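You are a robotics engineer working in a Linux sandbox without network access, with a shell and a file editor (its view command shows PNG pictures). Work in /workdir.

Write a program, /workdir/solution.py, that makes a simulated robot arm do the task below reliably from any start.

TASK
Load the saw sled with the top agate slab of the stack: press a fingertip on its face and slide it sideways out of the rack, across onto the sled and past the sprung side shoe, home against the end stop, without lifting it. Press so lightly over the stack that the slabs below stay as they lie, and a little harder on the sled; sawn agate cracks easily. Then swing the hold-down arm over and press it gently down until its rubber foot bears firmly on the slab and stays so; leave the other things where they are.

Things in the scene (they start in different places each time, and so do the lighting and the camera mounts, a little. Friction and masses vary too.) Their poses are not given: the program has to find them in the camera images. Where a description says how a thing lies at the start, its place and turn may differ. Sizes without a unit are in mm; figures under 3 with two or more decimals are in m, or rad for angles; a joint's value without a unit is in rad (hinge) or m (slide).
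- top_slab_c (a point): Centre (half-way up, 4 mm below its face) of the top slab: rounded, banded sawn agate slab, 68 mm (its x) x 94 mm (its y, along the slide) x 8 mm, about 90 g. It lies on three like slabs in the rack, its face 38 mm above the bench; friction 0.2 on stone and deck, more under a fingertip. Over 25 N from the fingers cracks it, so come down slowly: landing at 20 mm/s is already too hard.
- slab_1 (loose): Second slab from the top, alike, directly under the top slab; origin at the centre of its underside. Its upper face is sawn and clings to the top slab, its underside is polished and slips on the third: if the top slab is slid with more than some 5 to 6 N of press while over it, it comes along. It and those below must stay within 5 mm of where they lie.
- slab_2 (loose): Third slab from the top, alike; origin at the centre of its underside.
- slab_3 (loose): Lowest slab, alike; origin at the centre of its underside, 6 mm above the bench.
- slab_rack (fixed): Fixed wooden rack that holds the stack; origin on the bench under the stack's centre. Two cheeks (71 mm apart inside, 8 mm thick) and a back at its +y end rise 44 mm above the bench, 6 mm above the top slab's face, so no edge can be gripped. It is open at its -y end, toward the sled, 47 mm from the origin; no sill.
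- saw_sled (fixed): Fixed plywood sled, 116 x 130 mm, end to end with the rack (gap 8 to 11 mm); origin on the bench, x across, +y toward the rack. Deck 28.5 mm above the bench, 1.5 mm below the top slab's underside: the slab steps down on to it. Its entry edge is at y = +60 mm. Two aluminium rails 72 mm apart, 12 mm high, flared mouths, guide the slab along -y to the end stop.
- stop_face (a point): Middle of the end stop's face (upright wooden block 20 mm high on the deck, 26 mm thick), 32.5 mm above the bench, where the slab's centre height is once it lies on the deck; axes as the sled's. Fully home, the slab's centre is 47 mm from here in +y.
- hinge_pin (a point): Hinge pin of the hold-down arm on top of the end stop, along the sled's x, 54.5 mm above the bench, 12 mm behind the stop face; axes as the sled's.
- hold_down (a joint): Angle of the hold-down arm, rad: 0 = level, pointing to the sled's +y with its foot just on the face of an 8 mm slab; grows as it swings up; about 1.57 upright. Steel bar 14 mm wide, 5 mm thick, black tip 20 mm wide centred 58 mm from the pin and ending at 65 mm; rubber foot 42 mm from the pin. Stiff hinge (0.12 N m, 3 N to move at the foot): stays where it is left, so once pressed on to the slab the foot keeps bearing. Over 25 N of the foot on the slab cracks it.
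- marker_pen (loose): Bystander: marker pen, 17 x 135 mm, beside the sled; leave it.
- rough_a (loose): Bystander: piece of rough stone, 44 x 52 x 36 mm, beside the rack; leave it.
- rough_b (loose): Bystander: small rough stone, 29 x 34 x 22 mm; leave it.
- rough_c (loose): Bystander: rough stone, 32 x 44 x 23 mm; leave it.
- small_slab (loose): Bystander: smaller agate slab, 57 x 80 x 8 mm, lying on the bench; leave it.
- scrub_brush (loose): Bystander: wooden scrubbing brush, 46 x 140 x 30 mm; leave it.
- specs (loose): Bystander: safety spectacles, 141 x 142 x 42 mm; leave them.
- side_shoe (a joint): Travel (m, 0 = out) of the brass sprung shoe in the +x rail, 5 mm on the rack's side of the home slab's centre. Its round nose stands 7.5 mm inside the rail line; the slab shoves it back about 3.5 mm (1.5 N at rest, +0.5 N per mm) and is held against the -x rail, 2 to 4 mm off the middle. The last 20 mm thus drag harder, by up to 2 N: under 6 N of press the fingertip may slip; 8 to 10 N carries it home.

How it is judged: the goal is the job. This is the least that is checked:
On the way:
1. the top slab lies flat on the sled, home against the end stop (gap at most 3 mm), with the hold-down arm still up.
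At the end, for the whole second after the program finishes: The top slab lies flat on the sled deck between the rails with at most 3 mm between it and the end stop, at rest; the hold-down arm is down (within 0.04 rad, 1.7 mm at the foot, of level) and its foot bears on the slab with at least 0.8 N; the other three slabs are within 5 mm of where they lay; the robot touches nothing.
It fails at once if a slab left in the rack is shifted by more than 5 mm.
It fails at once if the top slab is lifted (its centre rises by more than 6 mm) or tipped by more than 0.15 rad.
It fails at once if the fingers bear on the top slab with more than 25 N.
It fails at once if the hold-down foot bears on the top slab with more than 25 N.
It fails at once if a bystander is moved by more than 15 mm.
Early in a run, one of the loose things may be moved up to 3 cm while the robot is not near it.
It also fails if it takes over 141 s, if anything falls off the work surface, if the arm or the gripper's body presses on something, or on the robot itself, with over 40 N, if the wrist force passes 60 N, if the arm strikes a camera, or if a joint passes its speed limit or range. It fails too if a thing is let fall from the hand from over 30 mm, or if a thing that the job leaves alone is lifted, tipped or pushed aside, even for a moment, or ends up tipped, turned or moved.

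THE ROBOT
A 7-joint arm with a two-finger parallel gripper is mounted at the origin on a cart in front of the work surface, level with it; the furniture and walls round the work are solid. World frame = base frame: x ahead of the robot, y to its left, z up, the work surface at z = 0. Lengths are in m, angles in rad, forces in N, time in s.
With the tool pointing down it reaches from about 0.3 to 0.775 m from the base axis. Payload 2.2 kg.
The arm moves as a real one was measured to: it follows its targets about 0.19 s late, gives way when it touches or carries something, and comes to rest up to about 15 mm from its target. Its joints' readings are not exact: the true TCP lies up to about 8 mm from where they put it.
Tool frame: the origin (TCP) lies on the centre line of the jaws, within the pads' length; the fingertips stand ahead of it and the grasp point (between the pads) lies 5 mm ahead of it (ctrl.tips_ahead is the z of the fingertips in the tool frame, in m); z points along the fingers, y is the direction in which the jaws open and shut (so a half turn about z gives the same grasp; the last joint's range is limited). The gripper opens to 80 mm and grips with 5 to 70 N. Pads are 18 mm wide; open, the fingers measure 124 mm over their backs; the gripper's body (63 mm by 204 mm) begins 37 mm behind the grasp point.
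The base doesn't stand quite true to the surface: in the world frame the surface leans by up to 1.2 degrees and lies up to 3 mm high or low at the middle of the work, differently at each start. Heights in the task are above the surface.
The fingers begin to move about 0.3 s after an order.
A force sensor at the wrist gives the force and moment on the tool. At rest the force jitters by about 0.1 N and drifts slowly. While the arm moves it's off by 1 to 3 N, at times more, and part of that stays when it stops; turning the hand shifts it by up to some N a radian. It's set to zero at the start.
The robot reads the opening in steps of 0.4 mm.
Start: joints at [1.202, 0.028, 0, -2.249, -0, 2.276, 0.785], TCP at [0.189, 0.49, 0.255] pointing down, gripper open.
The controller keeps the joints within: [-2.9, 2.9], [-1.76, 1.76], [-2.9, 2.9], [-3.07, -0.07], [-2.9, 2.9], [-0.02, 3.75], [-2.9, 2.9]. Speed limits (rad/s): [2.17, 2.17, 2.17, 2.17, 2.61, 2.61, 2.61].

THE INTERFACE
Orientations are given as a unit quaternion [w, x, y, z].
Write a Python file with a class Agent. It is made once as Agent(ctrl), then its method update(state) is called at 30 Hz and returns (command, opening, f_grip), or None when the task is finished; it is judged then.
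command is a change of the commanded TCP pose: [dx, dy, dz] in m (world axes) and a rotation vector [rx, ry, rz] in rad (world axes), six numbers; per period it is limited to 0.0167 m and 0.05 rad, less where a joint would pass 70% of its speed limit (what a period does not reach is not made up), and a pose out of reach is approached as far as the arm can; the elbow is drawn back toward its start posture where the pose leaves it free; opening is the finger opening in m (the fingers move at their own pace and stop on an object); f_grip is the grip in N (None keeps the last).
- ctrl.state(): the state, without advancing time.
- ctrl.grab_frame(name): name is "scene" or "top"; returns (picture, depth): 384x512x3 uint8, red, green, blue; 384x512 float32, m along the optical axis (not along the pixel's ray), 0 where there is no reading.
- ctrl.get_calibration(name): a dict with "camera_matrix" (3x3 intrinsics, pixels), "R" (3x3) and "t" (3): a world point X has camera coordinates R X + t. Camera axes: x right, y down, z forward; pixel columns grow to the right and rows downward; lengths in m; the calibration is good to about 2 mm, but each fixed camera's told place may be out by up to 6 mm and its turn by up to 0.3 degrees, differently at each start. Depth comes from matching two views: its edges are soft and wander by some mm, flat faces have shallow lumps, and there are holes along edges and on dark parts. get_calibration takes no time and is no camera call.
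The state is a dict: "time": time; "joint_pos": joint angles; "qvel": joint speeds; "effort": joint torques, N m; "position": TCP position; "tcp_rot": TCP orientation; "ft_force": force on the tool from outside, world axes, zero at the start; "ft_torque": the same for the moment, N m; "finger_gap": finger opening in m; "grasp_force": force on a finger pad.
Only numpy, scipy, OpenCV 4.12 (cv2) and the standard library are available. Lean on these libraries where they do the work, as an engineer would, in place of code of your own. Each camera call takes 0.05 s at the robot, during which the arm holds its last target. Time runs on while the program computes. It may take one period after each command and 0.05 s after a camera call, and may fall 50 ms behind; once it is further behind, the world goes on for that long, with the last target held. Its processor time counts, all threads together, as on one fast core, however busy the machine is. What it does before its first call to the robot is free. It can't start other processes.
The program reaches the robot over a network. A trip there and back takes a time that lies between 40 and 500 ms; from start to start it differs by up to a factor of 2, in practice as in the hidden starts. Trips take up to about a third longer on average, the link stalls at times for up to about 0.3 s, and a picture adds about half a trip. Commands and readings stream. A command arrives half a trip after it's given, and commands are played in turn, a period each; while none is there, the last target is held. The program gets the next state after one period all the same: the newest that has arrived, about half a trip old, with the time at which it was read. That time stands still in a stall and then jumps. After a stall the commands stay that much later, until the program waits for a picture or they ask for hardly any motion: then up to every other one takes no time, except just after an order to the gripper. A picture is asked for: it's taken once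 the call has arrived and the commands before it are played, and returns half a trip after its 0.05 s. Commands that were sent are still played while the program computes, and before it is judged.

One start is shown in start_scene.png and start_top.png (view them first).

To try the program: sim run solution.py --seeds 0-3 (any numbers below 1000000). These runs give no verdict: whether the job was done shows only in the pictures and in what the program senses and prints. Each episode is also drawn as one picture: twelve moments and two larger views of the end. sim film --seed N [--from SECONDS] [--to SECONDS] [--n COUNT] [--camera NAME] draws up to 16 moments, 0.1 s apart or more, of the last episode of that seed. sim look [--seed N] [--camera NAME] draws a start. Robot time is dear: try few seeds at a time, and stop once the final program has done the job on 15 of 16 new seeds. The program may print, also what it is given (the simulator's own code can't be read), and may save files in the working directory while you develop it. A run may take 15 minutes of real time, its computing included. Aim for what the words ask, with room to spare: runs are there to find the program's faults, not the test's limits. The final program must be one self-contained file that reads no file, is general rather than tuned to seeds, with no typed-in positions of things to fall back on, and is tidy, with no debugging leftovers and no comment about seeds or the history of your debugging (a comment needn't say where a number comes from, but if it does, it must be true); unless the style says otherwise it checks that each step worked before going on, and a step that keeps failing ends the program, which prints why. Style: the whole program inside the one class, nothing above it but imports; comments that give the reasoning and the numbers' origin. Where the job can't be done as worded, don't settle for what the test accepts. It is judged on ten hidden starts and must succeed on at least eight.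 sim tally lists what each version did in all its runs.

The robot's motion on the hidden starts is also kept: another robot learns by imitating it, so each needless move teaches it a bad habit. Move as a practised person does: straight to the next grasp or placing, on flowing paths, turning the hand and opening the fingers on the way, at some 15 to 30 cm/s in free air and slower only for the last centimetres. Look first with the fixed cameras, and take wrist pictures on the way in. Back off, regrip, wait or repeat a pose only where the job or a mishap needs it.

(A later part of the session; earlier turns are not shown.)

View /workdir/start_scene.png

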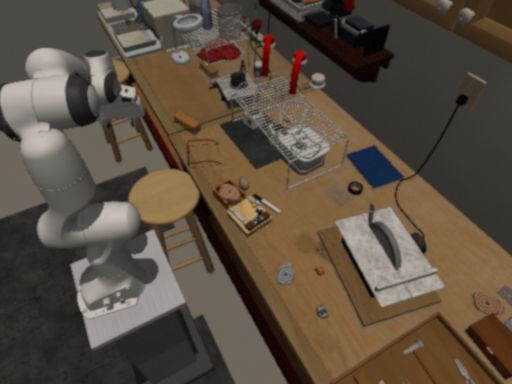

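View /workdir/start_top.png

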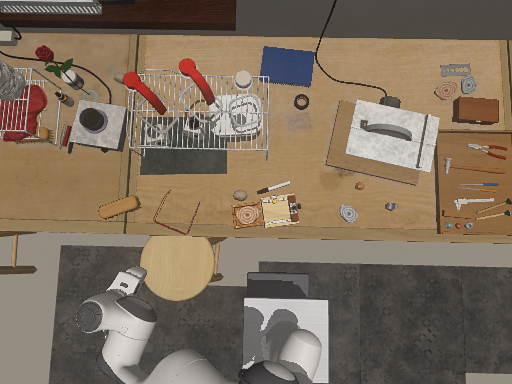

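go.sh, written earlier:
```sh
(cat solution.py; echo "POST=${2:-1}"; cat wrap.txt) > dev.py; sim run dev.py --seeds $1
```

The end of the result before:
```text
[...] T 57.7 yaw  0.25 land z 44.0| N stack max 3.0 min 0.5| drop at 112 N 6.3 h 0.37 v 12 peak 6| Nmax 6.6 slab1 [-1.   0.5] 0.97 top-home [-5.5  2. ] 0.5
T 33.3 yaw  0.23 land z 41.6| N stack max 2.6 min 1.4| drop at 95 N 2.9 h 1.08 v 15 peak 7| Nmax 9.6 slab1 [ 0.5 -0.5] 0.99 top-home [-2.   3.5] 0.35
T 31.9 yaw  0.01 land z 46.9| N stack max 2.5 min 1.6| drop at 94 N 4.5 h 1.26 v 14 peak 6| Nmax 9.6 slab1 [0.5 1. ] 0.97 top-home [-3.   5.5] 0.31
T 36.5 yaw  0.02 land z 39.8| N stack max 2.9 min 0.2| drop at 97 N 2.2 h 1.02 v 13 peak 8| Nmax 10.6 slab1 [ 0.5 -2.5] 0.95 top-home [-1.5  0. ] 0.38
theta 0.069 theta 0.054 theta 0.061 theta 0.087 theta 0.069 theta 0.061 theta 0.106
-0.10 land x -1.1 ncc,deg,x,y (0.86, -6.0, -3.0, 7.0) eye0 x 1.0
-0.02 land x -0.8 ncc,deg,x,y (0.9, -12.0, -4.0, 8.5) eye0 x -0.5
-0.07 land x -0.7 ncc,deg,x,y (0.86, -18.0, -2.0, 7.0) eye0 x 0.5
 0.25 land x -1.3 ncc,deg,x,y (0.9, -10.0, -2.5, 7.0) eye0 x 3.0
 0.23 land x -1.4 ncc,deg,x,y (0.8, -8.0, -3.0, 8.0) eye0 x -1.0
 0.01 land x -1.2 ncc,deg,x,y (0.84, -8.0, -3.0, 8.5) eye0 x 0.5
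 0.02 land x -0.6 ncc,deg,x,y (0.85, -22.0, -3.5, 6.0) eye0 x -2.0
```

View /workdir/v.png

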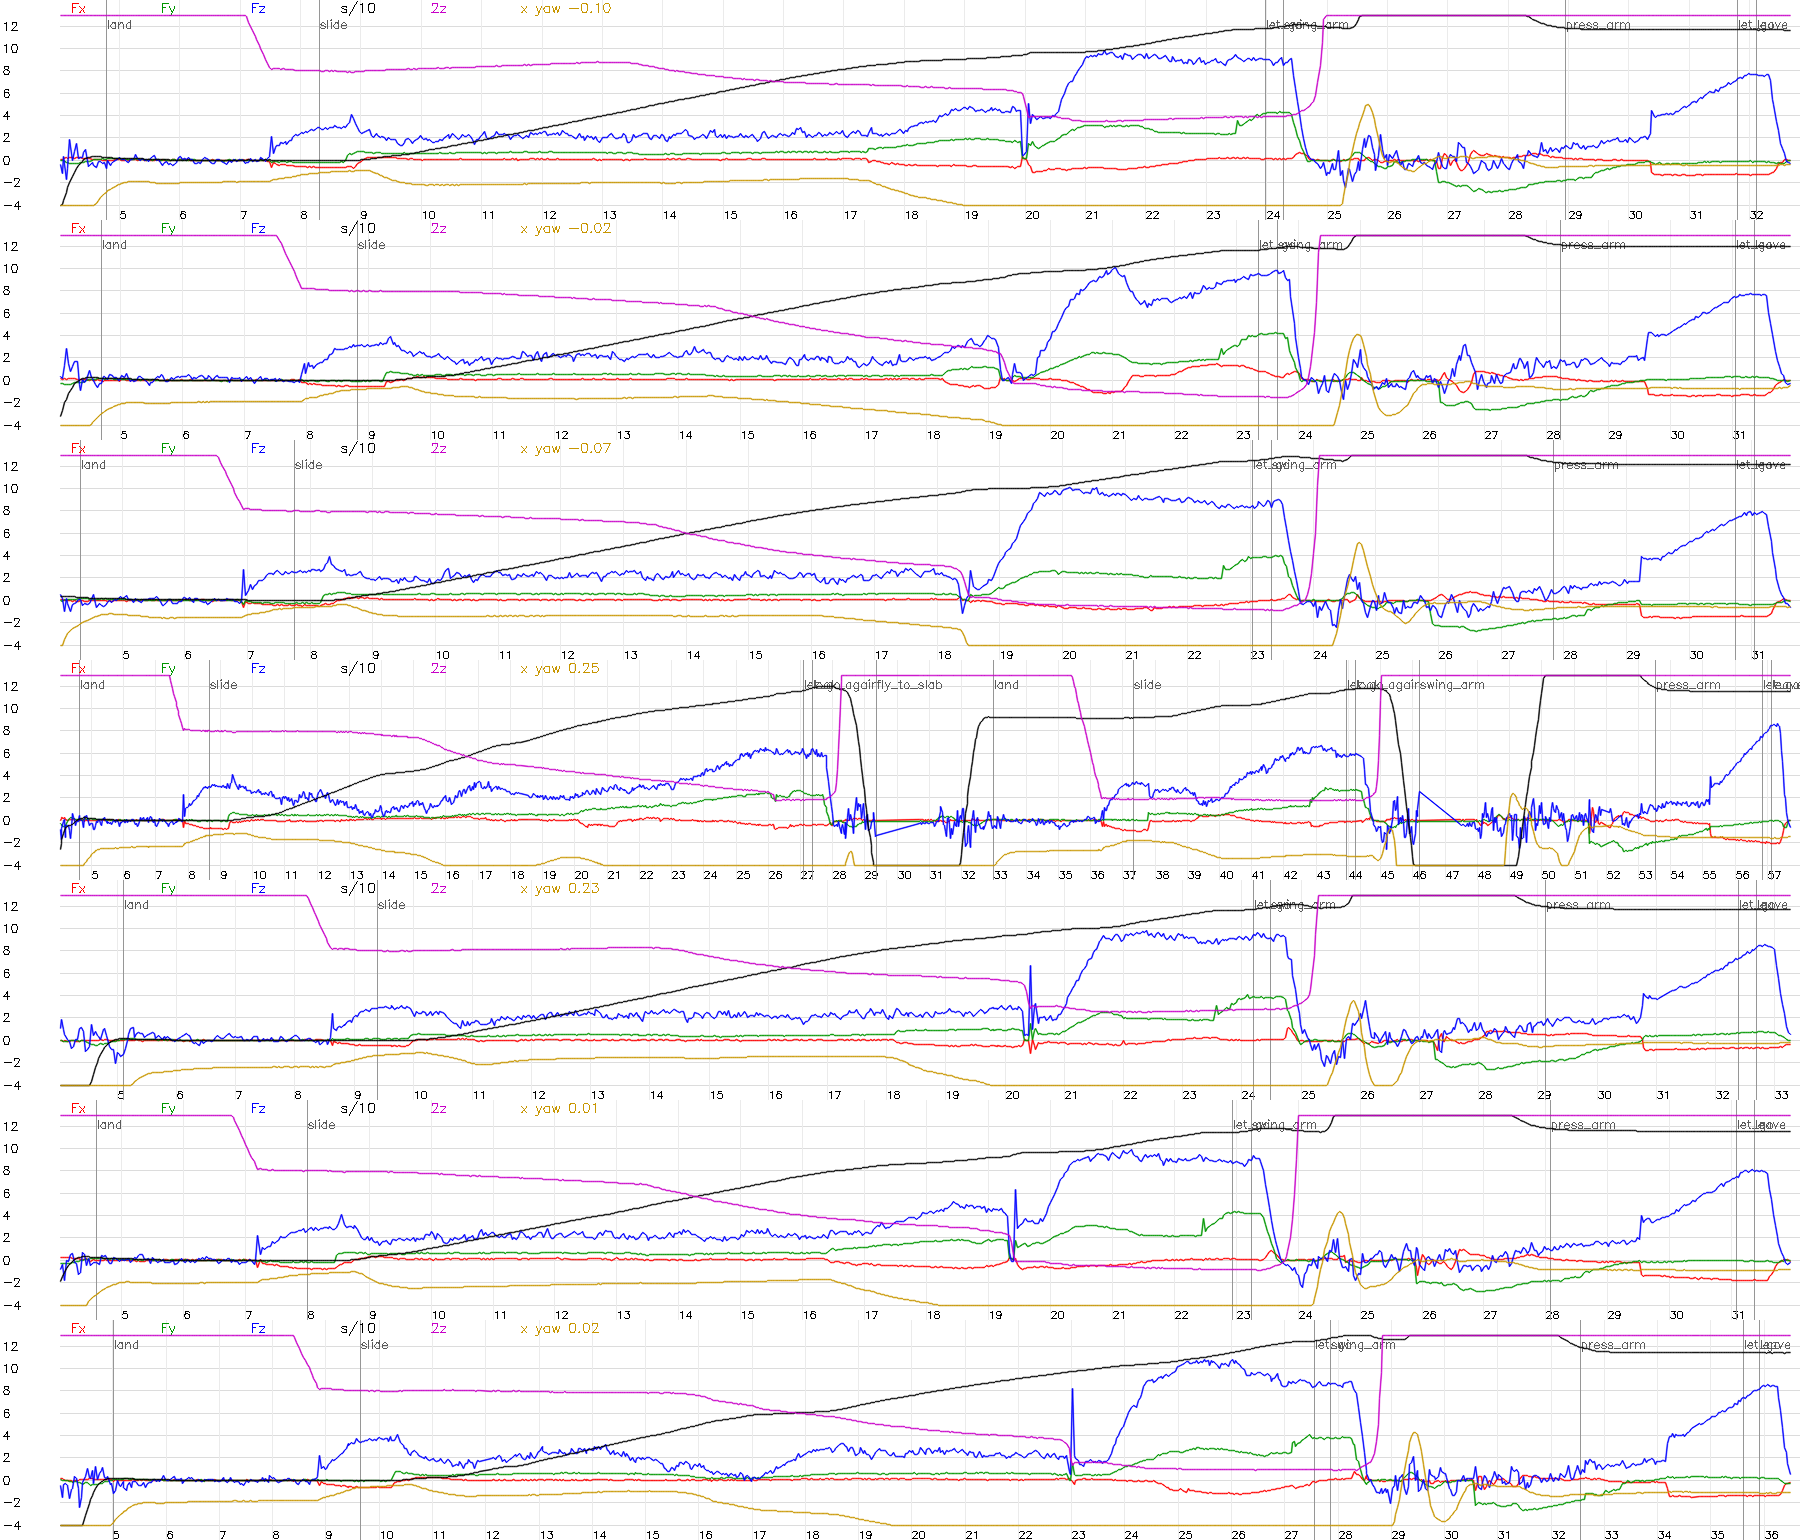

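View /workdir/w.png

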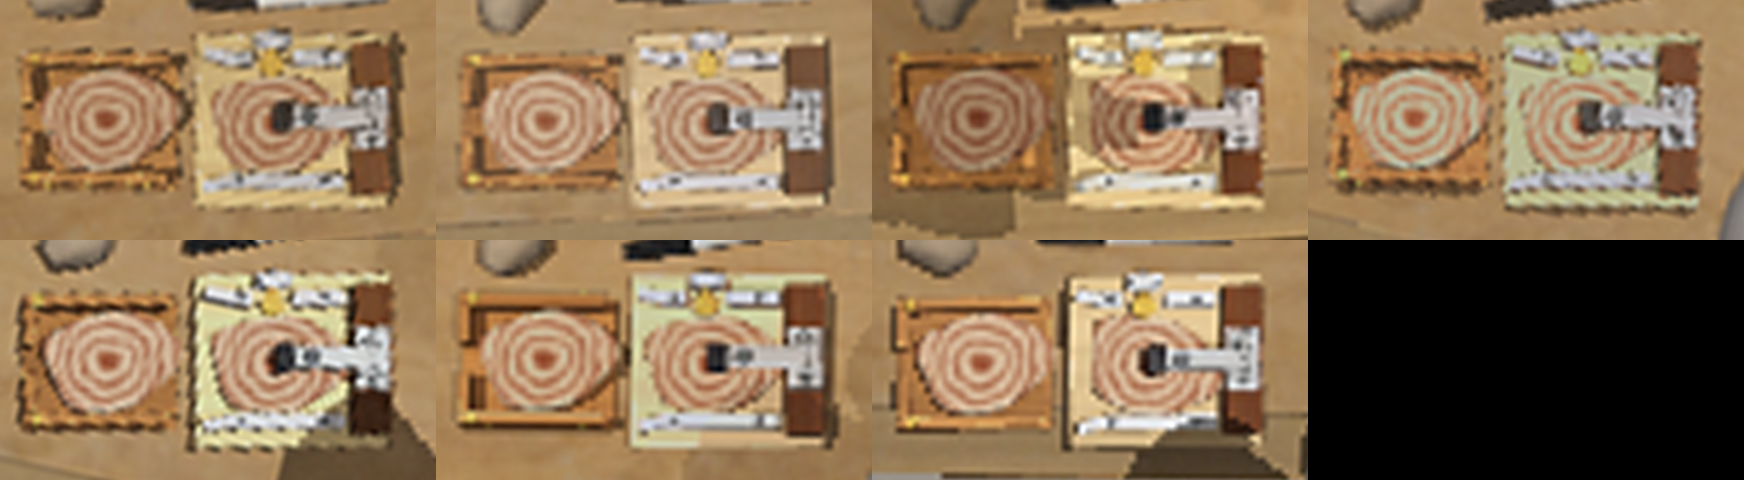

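```bash
cd /workdir && cat -n solution.py && cat go.sh wrap.txt && sim tally
```

```text
     1	from collections import deque
     2	
     3	import cv2
     4	import numpy as np
     5	from scipy.interpolate import BSpline
     6	from scipy.ndimage import map_coordinates
     7	from scipy.optimize import least_squares
     8	from scipy.signal import find_peaks
     9	from scipy.spatial.transform import Rotation
    10	from scipy.special import expit
    11	
    12	
    13	class Agent:
    14	    """Slides the top agate slab home on the saw sled and clamps it, all with the shut fingertips.
    15	
    16	    The sled is found with both fixed cameras; heights, the slab's step down, the end stop and the
    17	    foot's bearing are then felt. Each step is a generator that yields one command per period.
    18	    Points are those of the fingertip in the sled's frame, in mm (x across, +y toward the rack).
    19	    Readings answer a command only some 0.5 s later, so forces are mostly fed forward through a
    20	    model of the arm, and feedback only trims them.
    21	    """
    22	
    23	    DT = 1 / 30
    24	    MM = 1e-3
    25	    TRIES = 3
    26	
    27	    # The fixture, from the task's figures; the stop face's y was measured in the top picture.
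    28	    STOP_Y = -42.0
    29	    HOME_Y = STOP_Y + 47                    # slab centre when home
    30	    STACK_Y = 60 + 9.5 + 47                 # slab centre in the rack: entry edge, gap, half a slab
    31	    STEP_Y = STACK_Y - 94                   # slab centre as its tail drops off the stack
    32	    STACK_FACE, HOME_FACE = 38.0, 36.5
    33	    PIN_Y, PIN_Z = STOP_Y - 12, 54.5
    34	
    35	    # The arm: Franka link table (a, d, sine of the twist); flange and TCP beyond the wrist, m.
    36	    LINKS = ((0, .333, 0), (0, 0, -1), (0, .316, 1), (.0825, 0, 1), (-.0825, .384, -1), (0, 0, 1), (.088, 0, 1))
    37	    FLANGE, TCP = .107, .2054
    38	    # It follows its target as springs at the flange and in the joints would, against dry friction
    39	    # and a small constant torque (N m). Checked against the logged torques of joints 2, 4 and 6,
    40	    # which carry the press; joints 3 and 5 hardly turn in contact and are left out of the friction.
    41	    FLANGE_SPRING = np.diag([400., 400, 400, 15, 15, 15])
    42	    JOINT_SPRING = np.diag([40., 30, 50, 25, 35, 25, 10])
    43	    FRICTION = np.array([.6, 1.0, 0, .8, 0, .68, .33])
    44	    TORQUE_BIAS = np.array([0, -.15, 0, -.28, 0, -.24, 0])
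    45	    # On average the fingertip is this much nearer the base and lower than the joints say
    46	    # (mm; estimated from the scene picture and by touch).
    47	    SAG_IN, SAG_DOWN = 5.0, 5.0
    48	    SENSOR_LEVER = .205                     # m from wrist sensor to fingertip: measured moment / force
    49	
    50	    LANDING = 6.0                           # mm/s, under a third of the 20 mm/s that is too hard
    51	    LIGHT = 2.2                             # N: under 1 the finger slips, near 4 the second slab may come along
    52	    FIRM = 9.0                              # N, the middle of the 8 to 10 N that carries the slab home
    53	    HINGE = .12 / .058                      # N that turn the hold-down arm at its black tip
    54	
    55	    class Failed(Exception):
    56	        """A step has kept failing."""
    57	
    58	    def __init__(self, ctrl):
    59	        self.ctrl = ctrl
    60	        self.state = ctrl.state()
    61	        self.cal = {name: ctrl.get_calibration(name) for name in ("top", "scene")}
    62	        self.rot = self.hand_rotation()     # wanted orientation of the hand
    63	        self.ref = self.tip_world()         # wanted fingertip position, world
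    64	        self.q = np.array(self.state["joint_pos"], float)       # joints that belong to these two
    65	        self.sent = (np.array(self.state["position"], float), self.rot)
    66	        self.drag = np.zeros(7)             # friction torques being fed forward
    67	        self.held = np.zeros(3)             # force the fingertip is asked to exert
    68	        self.bias = np.zeros(3)             # force reading with nothing touched
    69	        self.first_pictures = self.seen = None      # per camera: first picture, and the sled's pose in it
    70	        self.origin = self.axes = None      # the sled's frame
    71	        self.arm_angle = None               # of the hold-down arm, as last seen
    72	        self.face = None                    # height at which the slab's face was last felt
    73	        self.steps = self.job()
    74	
    75	    def update(self, state):
    76	        self.state = state
    77	        try:
    78	            return next(self.steps), 0.0, 20.0
    79	        except self.Failed as why:
    80	            print("Stopped:", why)
    81	        except StopIteration:
    82	            pass
    83	        return None
    84	
    85	    # ------------------------------------------------------------------ the job
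    86	
    87	    def job(self):
    88	        self.locate()
    89	        yield from self.load_slab()
    90	        yield from self.clamp_slab()
    91	        yield from self.leave()
    92	
    93	    def load_slab(self):
    94	        """If the end stop was not clearly felt, look where the slab got to and go on from there."""
    95	        slab_y = self.STACK_Y
    96	        for _ in range(self.TRIES):
    97	            face = np.interp(slab_y, (self.STEP_Y, self.STACK_Y - 47), (self.HOME_FACE, self.STACK_FACE))
    98	            yield from self.fly_to_slab(slab_y, face)
    99	            yield from self.land(face)
   100	            home = yield from self.slide(slab_y)
   101	            yield from self.let_go()
   102	            if home:
   103	                return
   104	            pictures = yield from self.look_again()
   105	            slab_y = self.find_slab(pictures["top"])
   106	            if slab_y < self.HOME_Y + 1.5:
   107	                return
   108	        raise self.Failed("the slab does not reach the end stop")
   109	
   110	    def clamp_slab(self):
   111	        """A miss would most likely be to one side of the narrow arm, so retries aim to either side."""
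   112	        for across in (0, 8, -8):
   113	            yield from self.swing_arm(across)
   114	            down = yield from self.press_arm()
   115	            yield from self.let_go()
   116	            if down:
   117	                return
   118	            yield from self.look_again()
   119	        raise self.Failed("the hold-down arm does not come down on the slab")
   120	
   121	    def fly_to_slab(self, slab_y, face):
   122	        """One curve to 16 mm above the slab, which covers the doubt about its height."""
   123	        # The jaws lie across the sled, so the hand's narrow side (31.5 mm from the fingertip) faces
   124	        # the raised rubber foot. Press at the slab's centre, or as far behind it as keeps the hand
   125	        # 15 mm from that foot at home: farther back the finger has farther to drop at the step.
   126	        foot_y = self.on_arm(self.arm_angle, 42, -18)[1]
   127	        behind = np.clip(foot_y + 31.5 + 15 - self.HOME_Y, 0, 15)
   128	        # The slab tends to turn its nose toward -x; pressing a little on that side works against it.
   129	        over = np.array([-2, slab_y + behind, face + 16])
   130	        first, sled = self.rot, Rotation.from_matrix(self.axes)
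   131	        turn = min(((sled * Rotation.from_euler("xz", [np.pi, side * np.pi / 2]) * first.inv()).as_rotvec()
   132	                    for side in (1, -1)), key=np.linalg.norm)
   133	        curve = self.curve((self.here() + over) / 2 + [0, 0, 45], over + [0, 0, 90], over + [0, 0, 25], over)
   134	        path = self.pace(curve, np.interp(self.to_go(curve), (0, 10, 50, 120), (self.LANDING, 45, 160, 280)),
   135	                         end=self.LANDING)
   136	        for i, point in enumerate(path):
   137	            u = min(1, (i + 1) / (.75 * len(path)))
   138	            self.rot = Rotation.from_rotvec(turn * u * u * (3 - 2 * u)) * first
   139	            yield self.servo(point)
   140	
   141	    def land(self, face):
   142	        """Sink until the slab is felt; the commands still under way bring the press to about 3 N."""
   143	        point, calm, recent = self.here(), [], deque(maxlen=3)
   144	        while point[2] > face - 20:
   145	            point[2] -= self.LANDING * self.DT
   146	            yield self.servo(point)
   147	            recent.append(self.force())
   148	            # The sensor is only good once shoulder and elbow have slowed; its zero is taken then.
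   149	            if np.abs(self.state["qvel"][[1, 3]]).max() > .04 or self.tip()[2] > face + 22:
   150	                continue
   151	            calm.append(self.force())
   152	            zero, threshold = (np.median(calm[-36:-6], axis=0), 1.2) if len(calm) > 10 else (np.zeros(3), 3)
   153	            if np.mean(recent, axis=0)[2] - zero[2] < threshold:
   154	                continue
   155	            for _ in range(22):
   156	                yield self.servo(point)
   157	                recent.append(self.force())
   158	            felt = np.mean(recent, axis=0) - zero
   159	            if felt[2] > 1:
   160	                # From here on the press is asked for as a force, so take it out of the position.
   161	                self.bias = self.bias + zero
   162	                self.ref = self.to_world(point + self.give(felt))
   163	                return
   164	        raise self.Failed("no slab is felt under the fingertip")
   165	
   166	    def slide(self, slab_y):
   167	        """Slide the slab from slab_y to the end stop; tell whether the stop was felt."""
   168	        start, first = self.tip(), self.here()
   169	        edge = slab_y - self.STEP_Y                     # travel at which the slab should step down
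   170	        stepped = edge if edge < 0 else None            # travel at which it did
   171	        travel, speed, press = 0.0, 0.0, self.LIGHT
   172	        extra, aside = 0.0, 0.0                         # feedback: N of press, mm across
   173	        felt, trail = self.force(), deque(maxlen=60)
   174	        asked = deque([felt[2]] * 15, maxlen=15)        # the reading answers the press of 0.5 s ago
   175	        drags, resisted, firm = deque(maxlen=18), 0, self.FIRM
   176	        while True:
   177	            tip = self.tip()
   178	            done = start[1] - tip[1]
   179	            felt += .3 * (self.force() - felt)
   180	            grip = felt[1] / max(felt[2], 1)            # the finger was measured to slip at 0.41 to 0.55
   181	            drags.append(felt[1])
   182	            trail.append((done, tip[2]))
   183	            self.face = tip[2]
   184	            if travel - done > 25:                      # the hand itself is held up
   185	                return False
   186	            if stepped is None:
   187	                # The step shows as a drop of 1 to 2 mm; sliding, the height changes 0.3 mm in 4 mm at most.
   188	                if done > edge - 10 and next(z for at, z in trail if at > done - 4) - tip[2] > .5:
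   189	                    stepped = done
   190	                elif done > edge + 22:
   191	                    return False
   192	                # At the step the finger falls with the slab, the faster the harder it presses. So until
   193	                # then the press rises only as the shoe's drag demands, and past 4.4 N only once the step
   194	                # is well overdue: by then the finger has slipped forward and has less far to fall.
   195	                if done > edge - 20:
   196	                    wanted = max(min(felt[1] / .36, 4.4), self.LIGHT + .3 * (done - edge - 1))
   197	                    press += np.clip(np.clip(wanted, self.LIGHT, 6) - press, -self.DT, 2 * self.DT)
   198	                # Ease off while too much press might drag the stack, or too little lets the finger slip.
   199	                pace = np.interp(travel - edge, (-22, -8), (11, 6))
   200	                pace *= min(np.interp(felt[2] - press, (-1.3, -.6, .5, 1.1), (.25, 1, 1, .15)),
   201	                            np.interp(grip, (.35, .45), (1, .4)))
   202	            else:
   203	                press = min(firm, press + 9 * self.DT)
   204	                pace = 3 if press < firm else 8
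   205	                # The stop is 18 mm past the step. There the drag jumps and the finger slips. Slip without
   206	                # a jump may be a turned slab squeezing past the shoe: 3 N more will carry that on within
   207	                # a second, whereas the stop still holds.
   208	                blocked = done - stepped > 14 and done > 3 and felt[2] > 6 and grip > .39
   209	                resisted = resisted + 1 if blocked else 0
   210	                if resisted > 5:
   211	                    if resisted > 32 or (firm == self.FIRM and felt[1] - drags[0] > .6):
   212	                        return True
   213	                    firm = self.FIRM + 3
   214	                if done - stepped > 36:
   215	                    return False
   216	            speed += np.clip(pace - speed, -.6, .6)
   217	            travel += speed * self.DT
   218	            # Gains of about 1/s are as high as the delay allows, and a fast change of press is not
   219	            # trimmed, since the delay is not known well enough. Across, the finger yields to the rails.
   220	            if abs(press - asked[0]) < 1.2:
   221	                extra += 1.0 * np.clip(asked[0] - felt[2], -2, 2) * self.DT
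   222	            aside += 1.5 * felt[0] * self.DT
   223	            asked.append(press)
   224	            # The shoe shoves the slab some 2 mm across, and the finger goes along.
   225	            shoved = np.interp(travel - edge, (-14, 6), (0, 2)) - np.interp(-edge, (-14, 6), (0, 2))
   226	            height = np.mean([z for _, z in list(trail)[-6:]]) - start[2]
   227	            # Drag: friction 0.2 under the press and the 0.9 N slab, and then the shoe.
   228	            drag = .2 * (press + .9) + np.interp(travel - edge, (-12, -4), (0, .6))
   229	            self.held = np.array([0, -drag, -press - extra])
   230	            # Where the shoulder barely turns, its friction (2 N at the finger) may act either way.
   231	            # A heading slightly toward the base makes a wrong guess lighten the press, not add to it.
   232	            # From half-way out the finger sinks, the slab's nose having dipped on to the deck.
   233	            dip = np.interp(travel - edge, (-46, -36, 0, 4), (0, -.035, -.025, 0))
   234	            yield self.servo(first + [aside - shoved, -travel, height], self.held, (-.08, -1, dip))
   235	
   236	    def let_go(self):
   237	        """Take the load off where the fingertip is, so that it drags nothing as it lifts."""
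   238	        start, held = self.here(), self.held
   239	        rest = np.array([*self.tip()[:2], start[2] + 1])
   240	        for u in np.linspace(0, 1, 10)[1:]:
< truncated lines 241-418 >
... in points.T]).T
   419	
   420	    # ------------------------------------------------------------------ seeing
   421	
   422	    def locate(self):
   423	        """Set the sled's frame from the mean of both cameras, whose errors are independent."""
   424	        for _ in range(self.TRIES):
   425	            top, depth = self.ctrl.grab_frame("top")
   426	            self.first_pictures = {"top": top, "scene": self.ctrl.grab_frame("scene")[0]}
   427	            rough = self.match_heights(depth)
   428	            if rough is None:
   429	                continue
   430	            # Shadows and neighbours skew the turn in the slanting scene view, so that comes from the
   431	            # top view. The scene fit may start 25 mm out; it is repeated with its window re-centred.
   432	            above = self.fit_colours("top", rough, turning=True)
   433	            aslant = self.fit_colours("scene", self.fit_colours("scene", above, reach=24))
   434	            if np.linalg.norm(above - aslant) < .04:    # each may be out by 13 mm, the slanting one by more
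   435	                break
   436	        else:
   437	            raise self.Failed("the cameras do not find the sled, or disagree about it")
   438	        self.seen = {"top": above, "scene": aslant}
   439	        x, y, yaw = (above + aslant) / 2
   440	        outward = 1 + self.SAG_IN * self.MM / np.hypot(x, y)
   441	        self.origin = np.array([x * outward, y * outward, self.SAG_DOWN * self.MM])
   442	        self.axes = Rotation.from_euler("z", yaw).as_matrix()
   443	        self.arm_angle = self.find_arm_angle(self.first_pictures)
   444	
   445	    def rays(self, name, cols, rows):
   446	        """The camera's place, and the pixels' rays per unit of depth."""
   447	        cal = self.cal[name]
   448	        rays = np.c_[cols, rows, np.ones(len(cols))] @ np.linalg.inv(cal["camera_matrix"]).T @ cal["R"]
   449	        return -cal["R"].T @ cal["t"], rays
   450	
   451	    def project(self, name, pose, points):
   452	        """Pixels (column, row) of points of a sled that stands at pose (x, y, yaw)."""
   453	        cal = self.cal[name]
   454	        world = Rotation.from_euler("z", pose[2]).apply(points) * self.MM + [pose[0], pose[1], 0]
   455	        image = (world @ cal["R"].T + cal["t"]) @ cal["camera_matrix"].T
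   456	        return image[:, :2] / image[:, 2:]
   457	
   458	    def sample(self, name, image, points):
   459	        """Values of a one-channel image at points of the sled, as this camera saw it stand."""
   460	        return map_coordinates(image.astype(float), self.project(name, self.seen[name], points).T[::-1], order=1)
   461	
   462	    def match_heights(self, depth):
   463	        """Rough pose of the sled: search the bench within reach for the relief of sled and rack."""
   464	        rows, cols = np.nonzero(depth)
   465	        eye, rays = self.rays("top", cols, rows)
   466	        points = eye + rays * depth[rows, cols, None]
   467	        points = points[np.all((points > [.25, -.6, -.05]) & (points < [.85, .6, .2]), axis=1)]
   468	        # Depth may be off by a centimetre as a whole, so heights count from a plane fitted to the bench.
   469	        basis = np.c_[points[:, :2], np.ones(len(points))]
   470	        plane = np.array([0, 0, np.median(points[:, 2])])
   471	        for tolerance in (.015, .008, .005, .005):
   472	            bench = abs(points[:, 2] - basis @ plane) < tolerance
   473	            plane = np.linalg.lstsq(basis[bench], points[bench, 2], rcond=None)[0]
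   474	        cell, corner, half = .004, np.array([.15, -.7]), 37             # a cell is about a pixel
   475	        index = tuple(np.round((points[:, :2] - corner) / cell).astype(int).T)
   476	        total, count = np.zeros((2, 200, 350), np.float32)
   477	        np.add.at(total, index, np.clip((points[:, 2] - basis @ plane) / self.MM, 0, 60))
   478	        np.add.at(count, index, 1)
   479	        heights = cv2.GaussianBlur(total, (0, 0), .8) / (cv2.GaussianBlur(count, (0, 0), .8) + .01)
   480	        # Deck, two rails, stop, hold-down, filled rack: x from, x to, y from, y to, height.
   481	        blocks = ((-58, 58, -70, 60, 28.5), (36, 46, -44, 55, 40), (-46, -36, -44, 55, 40),
   482	                  (-50, 50, -68, -42, 48.5), (-8, 8, -64, -48, 60), (-43, 43, 70, 172, 36))
   483	        middle = 50                                     # y of the pair's middle, the template's centre
   484	        gx, gy = (np.indices((2 * half + 1,) * 2) - half) * cell / self.MM
   485	        least, pose = 14.0 ** 2, None                   # true matches leave 10 to 11 mm rms, reversed ones 16
   486	        for yaw in np.radians(np.arange(-180, 180, 5)):
   487	            c, s = np.cos(yaw), np.sin(yaw)
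   488	            x, y = c * gx + s * gy, c * gy - s * gx + middle
   489	            model = np.zeros(x.shape, np.float32)
   490	            for x0, x1, y0, y1, z in blocks:
   491	                model[(x > x0) & (x < x1) & (y > y0) & (y < y1)] = z
   492	            mask = ((abs(x) < 70) & (y > -85) & (y < 185)).astype(np.float32)
   493	            misfit = cv2.matchTemplate(heights, model, cv2.TM_SQDIFF, mask=mask) / mask.sum()
   494	            at = np.unravel_index(misfit.argmin(), misfit.shape)
   495	            if misfit[at] < least:
   496	                centre = corner + (np.array(at) + half) * cell
   497	                least, pose = misfit[at], np.r_[centre - middle * self.MM * np.array([-s, c]), yaw]
   498	        return pose
   499	
   500	    def fit_colours(self, name, rough, turning=False, reach=0):
   501	        """Refine the pose by fitting flat-coloured parts; their colours are solved for, so any light will do."""
   502	        picture = self.first_pictures[name]
   503	        outline = self.project(name, rough, [(-66, -78, 35), (66, -78, 35), (66, 180, 35), (-66, 180, 35)])
   504	        region = cv2.fillConvexPoly(np.zeros(picture.shape[:2], np.uint8), np.round(outline).astype(np.int32), 1)
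   505	        rows, cols = np.nonzero(region)
   506	        colours = picture[rows, cols].astype(float)
   507	        eye, rays = self.rays(name, cols, rows)
   508	        slopes = rays[:, :2] / rays[:, 2:]
   509	        blur = {"top": 1.2, "scene": 1.8}[name]         # mm, softness of an edge: the scene picture is blurrier
   510	        unit = np.array([.001, .001, .01 * turning])    # each moves the outline by about 1 mm
   511	
   512	        def residual(change):
   513	            pose = rough + change[:3] * unit
   514	            turn = Rotation.from_euler("z", pose[2]).as_matrix()[:2, :2]
   515	
   516	            def hit(z):
   517	                return ((eye[:2] + slopes * (z * self.MM - eye[2]) - pose[:2]) @ turn / self.MM).T
   518	
   519	            def box(x0, x1, y0, y1, z):
   520	                x, y = hit(z)
   521	                return expit(np.minimum(x - x0, x1 - x) / blur) * expit(np.minimum(y - y0, y1 - y) / blur)
   522	
   523	            def oval(cx, cy, a, b, z):
   524	                x, y = hit(z)
   525	                return expit((1 - np.hypot((x - cx) / a, (y - cy) / b)) * a / blur)
   526	
   527	            # Nearest first; sizes that the task does not give were measured in the top picture.
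   528	            sx, sy = change[3], self.STACK_Y + change[4]
   529	            parts = (box(-9, 9, -70, -45, 100), box(-8, 8, -64, -48, 70),               # raised arm
   530	                     box(-20, 20, -67, -45, 52),                                        # hinge plate
   531	                     box(-50, 50, -68, -42, 48.5), box(-50, 50, -68, -42, 38),          # stop and its side
   532	                     oval(36.5, 8, 8, 8, 40),                                           # shoe
   533	                     box(-47, -36, -41, 55, 38) + box(36, 47, -41, 55, 38) + box(47, 56, -3, 19, 38),   # rails
   534	                     oval(sx, sy, 34, 47, 38), box(sx - 43.5, sx + 43.5, sy - 47, sy + 57, 41),         # slab, rack
   535	                     box(-58, 58, -70, 60, 28.5), box(-58, 58, -70, 60, 14))            # deck and its side
   536	            shares, uncovered = [], np.ones(len(rows))
   537	            for part in parts:
   538	                shares.append(np.minimum(part, 1) * uncovered)
   539	                uncovered = uncovered - shares[-1]
   540	            shares = np.array(shares + [uncovered]).T
   541	            paint = np.linalg.solve(shares.T @ shares + 1e-3 * np.eye(shares.shape[1]), shares.T @ colours)
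   542	            return (shares @ paint - colours).ravel()
   543	
   544	        # From farther off than about 15 mm the fit may settle in a wrong place, hence a grid of starts.
   545	        shifts = range(-reach, reach + 1, 8)
   546	        start = min((np.array([dx, dy, 0.0, 0, 0]) for dx in shifts for dy in shifts),
   547	                    key=lambda change: np.abs(residual(change)).sum())
   548	        fit = least_squares(residual, start, loss="soft_l1", f_scale=15, x_scale=3, xtol=1e-2, max_nfev=20)
   549	        return rough + fit.x[:3] * unit
   550	
   551	    def find_arm_angle(self, pictures):
   552	        """The angle at which the black tip and foot fall on the darkest pixels of both pictures."""
   553	        angles = np.arange(0, 2.2, .02)
   554	        spots = [(along, 0, x) for along in (53, 58, 63) for x in (-7, 0, 7)] + [(42, -13, x) for x in (-3, 0, 3)]
   555	        points = np.array([self.on_arm(angle, *spot) for angle in angles for spot in spots])
   556	        light = sum(self.sample(name, picture.max(axis=2), points) for name, picture in pictures.items())
   557	        return angles[np.argmin(light.reshape(len(angles), -1).mean(axis=1))]
   558	
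   559	    def find_slab(self, picture):
   560	        """y of the top slab's centre: the red eye of its bands, the first one met from the stop."""
   561	        x, y = np.meshgrid(np.arange(-20.0, 21), np.arange(self.HOME_Y - 25, self.STACK_Y + 25, .5))
   562	        points = np.c_[x.ravel(), y.ravel(), np.full(x.size, self.STACK_FACE)]
   563	
   564	        def eye_strength(image):
   565	            red = self.sample("top", np.log((image[..., 0] + 1.0) / (image[..., 1] + 1.0)), points).reshape(x.shape)
   566	            # The eye is some 12 mm across: it outlasts an erosion that wipes out the thin bands.
   567	            eye = cv2.erode(red, cv2.getStructuringElement(cv2.MORPH_ELLIPSE, (7, 13)))
   568	            eye = cv2.GaussianBlur(eye, (0, 0), 1.5, sigmaY=3) - cv2.GaussianBlur(eye, (0, 0), 8, sigmaY=16)
   569	            return eye[:, 12:-12].max(axis=1)
   570	
   571	        centres = y[:, 0]
   572	        full = eye_strength(self.first_pictures["top"])[abs(centres - self.STACK_Y) < 8].max()
   573	        peaks, _ = find_peaks(eye_strength(picture), height=.6 * full, distance=20)
   574	        peaks = [centres[i] for i in peaks if centres[i] > self.HOME_Y - 8]
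   575	        if not peaks:
   576	            raise self.Failed("the slab is not to be seen")
   577	        return peaks[0] - 2                             # in the pictures the eye lies 2 mm behind the centre
(cat solution.py; echo "POST=${2:-1}"; cat wrap.txt) > dev.py; sim run dev.py --seeds $1

import pickle, time
_A=Agent
class _C:
    def __init__(s,c,a): s.c=c;s.a=a;s.tips_ahead=c.tips_ahead
    def state(s): return s.c.state()
    def get_calibration(s,n): return s.c.get_calibration(n)
    def grab_frame(s,n):
        f=s.c.grab_frame(n);s.a.pics.append((n,s.a.cur(),f,s.c.state()));return f
class Agent(_A):
    def __init__(s,c):
        s.log=[];s.pics=[];s.post=None;s.refs=[];_A.__init__(s,_C(c,s))
    def cur(s):
        if s.post is not None: return 'post'
        g=s.steps;n='job'
        if g.gi_running: return 'pic'
        while getattr(g,'gi_yieldfrom',None) is not None: g=g.gi_yieldfrom;n=g.__name__
        return getattr(s,'tag',n)
    def slide(s,y):
        s.touch=s.tip()
        if POST>1: s.ctrl.grab_frame('scene')
        r=yield from _A.slide(s,y);print('slide from %.1f'%y,'land',s.touch.round(1),'end',s.tip().round(1),'home',r);return r
    def press_arm(s):
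        r=yield from _A.press_arm(s);print('arm %.2f level err %.2f'%(s.arm_angle,s.tip()[2]-s.on_tip(0)[2]),s.force().round(1),r);return r
    def locate(s):
        _A.locate(s);print('yaw %.3f'%s.seen['top'][2],'apart',((s.seen['top']-s.seen['scene'])*1e3).round(1))
    def look(s):
        for p in s.pace(s.curve(s.here()+[0,0,80],s.here()+[-60,-190,110]),300): yield s.servo(p)
        for i in range(8): yield s.servo(p)
        s.ctrl.grab_frame('top');s.ctrl.grab_frame('scene')
    def update(s,st):
        if s.post is None:
            r=_A.update(s,st)
            if r is not None:
                s.log.append((s.cur(),s.sent[0].copy(),st));s.refs.append((s.ref.copy(),s.sent[1].as_quat(),s.drag.copy(),s.bias.copy()));return r
            print('finished at %.1f'%st['time']);s.post=s.look() if POST else iter(())
        s.state=st
        try: return next(s.post),0.,20.
        except StopIteration:
            pose=s.seen['top'].copy();pose[:2]=s.origin[:2]
            pickle.dump(dict(log=s.log,refs=s.refs,pics=s.pics,cal=s.cal,pose=pose,seen=s.seen,arm=s.arm_angle),open('/workdir/data/e_%d.pkl'%(time.time()*1000),'wb'))
versions 1-3: 7 runs
version 4, dev.py: 4 runs, on seeds 2-5; peak wrist force 11 N, highest fall 0 mm, largest shift of a thing to be left alone 0 mm
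version 5, dev.py: 4 runs, on seeds 1,4,6-7; peak wrist force 12 N, highest fall 0 mm, largest shift of a thing to be left alone 0 mm
version 6, tap.py: 1 runs, on seeds 6; peak wrist force 11 N, highest fall 0 mm, largest shift of a thing to be left alone 0 mm
version 7, rec.py: 1 runs, on seeds 8; peak wrist force 12 N, highest fall 0 mm, largest shift of a thing to be left alone 0 mm
version 8, dev.py: 2 runs, on seeds 1,4; peak wrist force 11 N, highest fall 0 mm, largest shift of a thing to be left alone 0 mm
version 9, dev.py: 7 runs, on seeds 100-106; peak wrist force 13 N, highest fall 0 mm, largest shift of a thing to be left alone 0 mm
version 10, dev.py: 8 runs, on seeds 200-207; peak wrist force 12 N, highest fall 0 mm, largest shift of a thing to be left alone 8 mm
version 11, dev.py: 4 runs, on seeds 4,200,202-203; peak wrist force 10 N, highest fall 0 mm, largest shift of a thing to be left alone 0 mm
version 12, dev.py: 8 runs, on seeds 203,300-306; peak wrist force 14 N, highest fall 0 mm, largest shift of a thing to be left alone 0 mm
version 13, mid.py: 1 runs, on seeds 203; peak wrist force 4 N, highest fall 0 mm, largest shift of a thing to be left alone 0 mm
version 14, dev.py: 4 runs, on seeds 202,301,305-306; peak wrist force 12 N, highest fall 0 mm, largest shift of a thing to be left alone 0 mm
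version 15, dev.py: 7 runs, on seeds 400-406; peak wrist force 11 N, highest fall 0 mm, largest shift of a thing to be left alone 0 mm
The program as it stands hasn't run.
```

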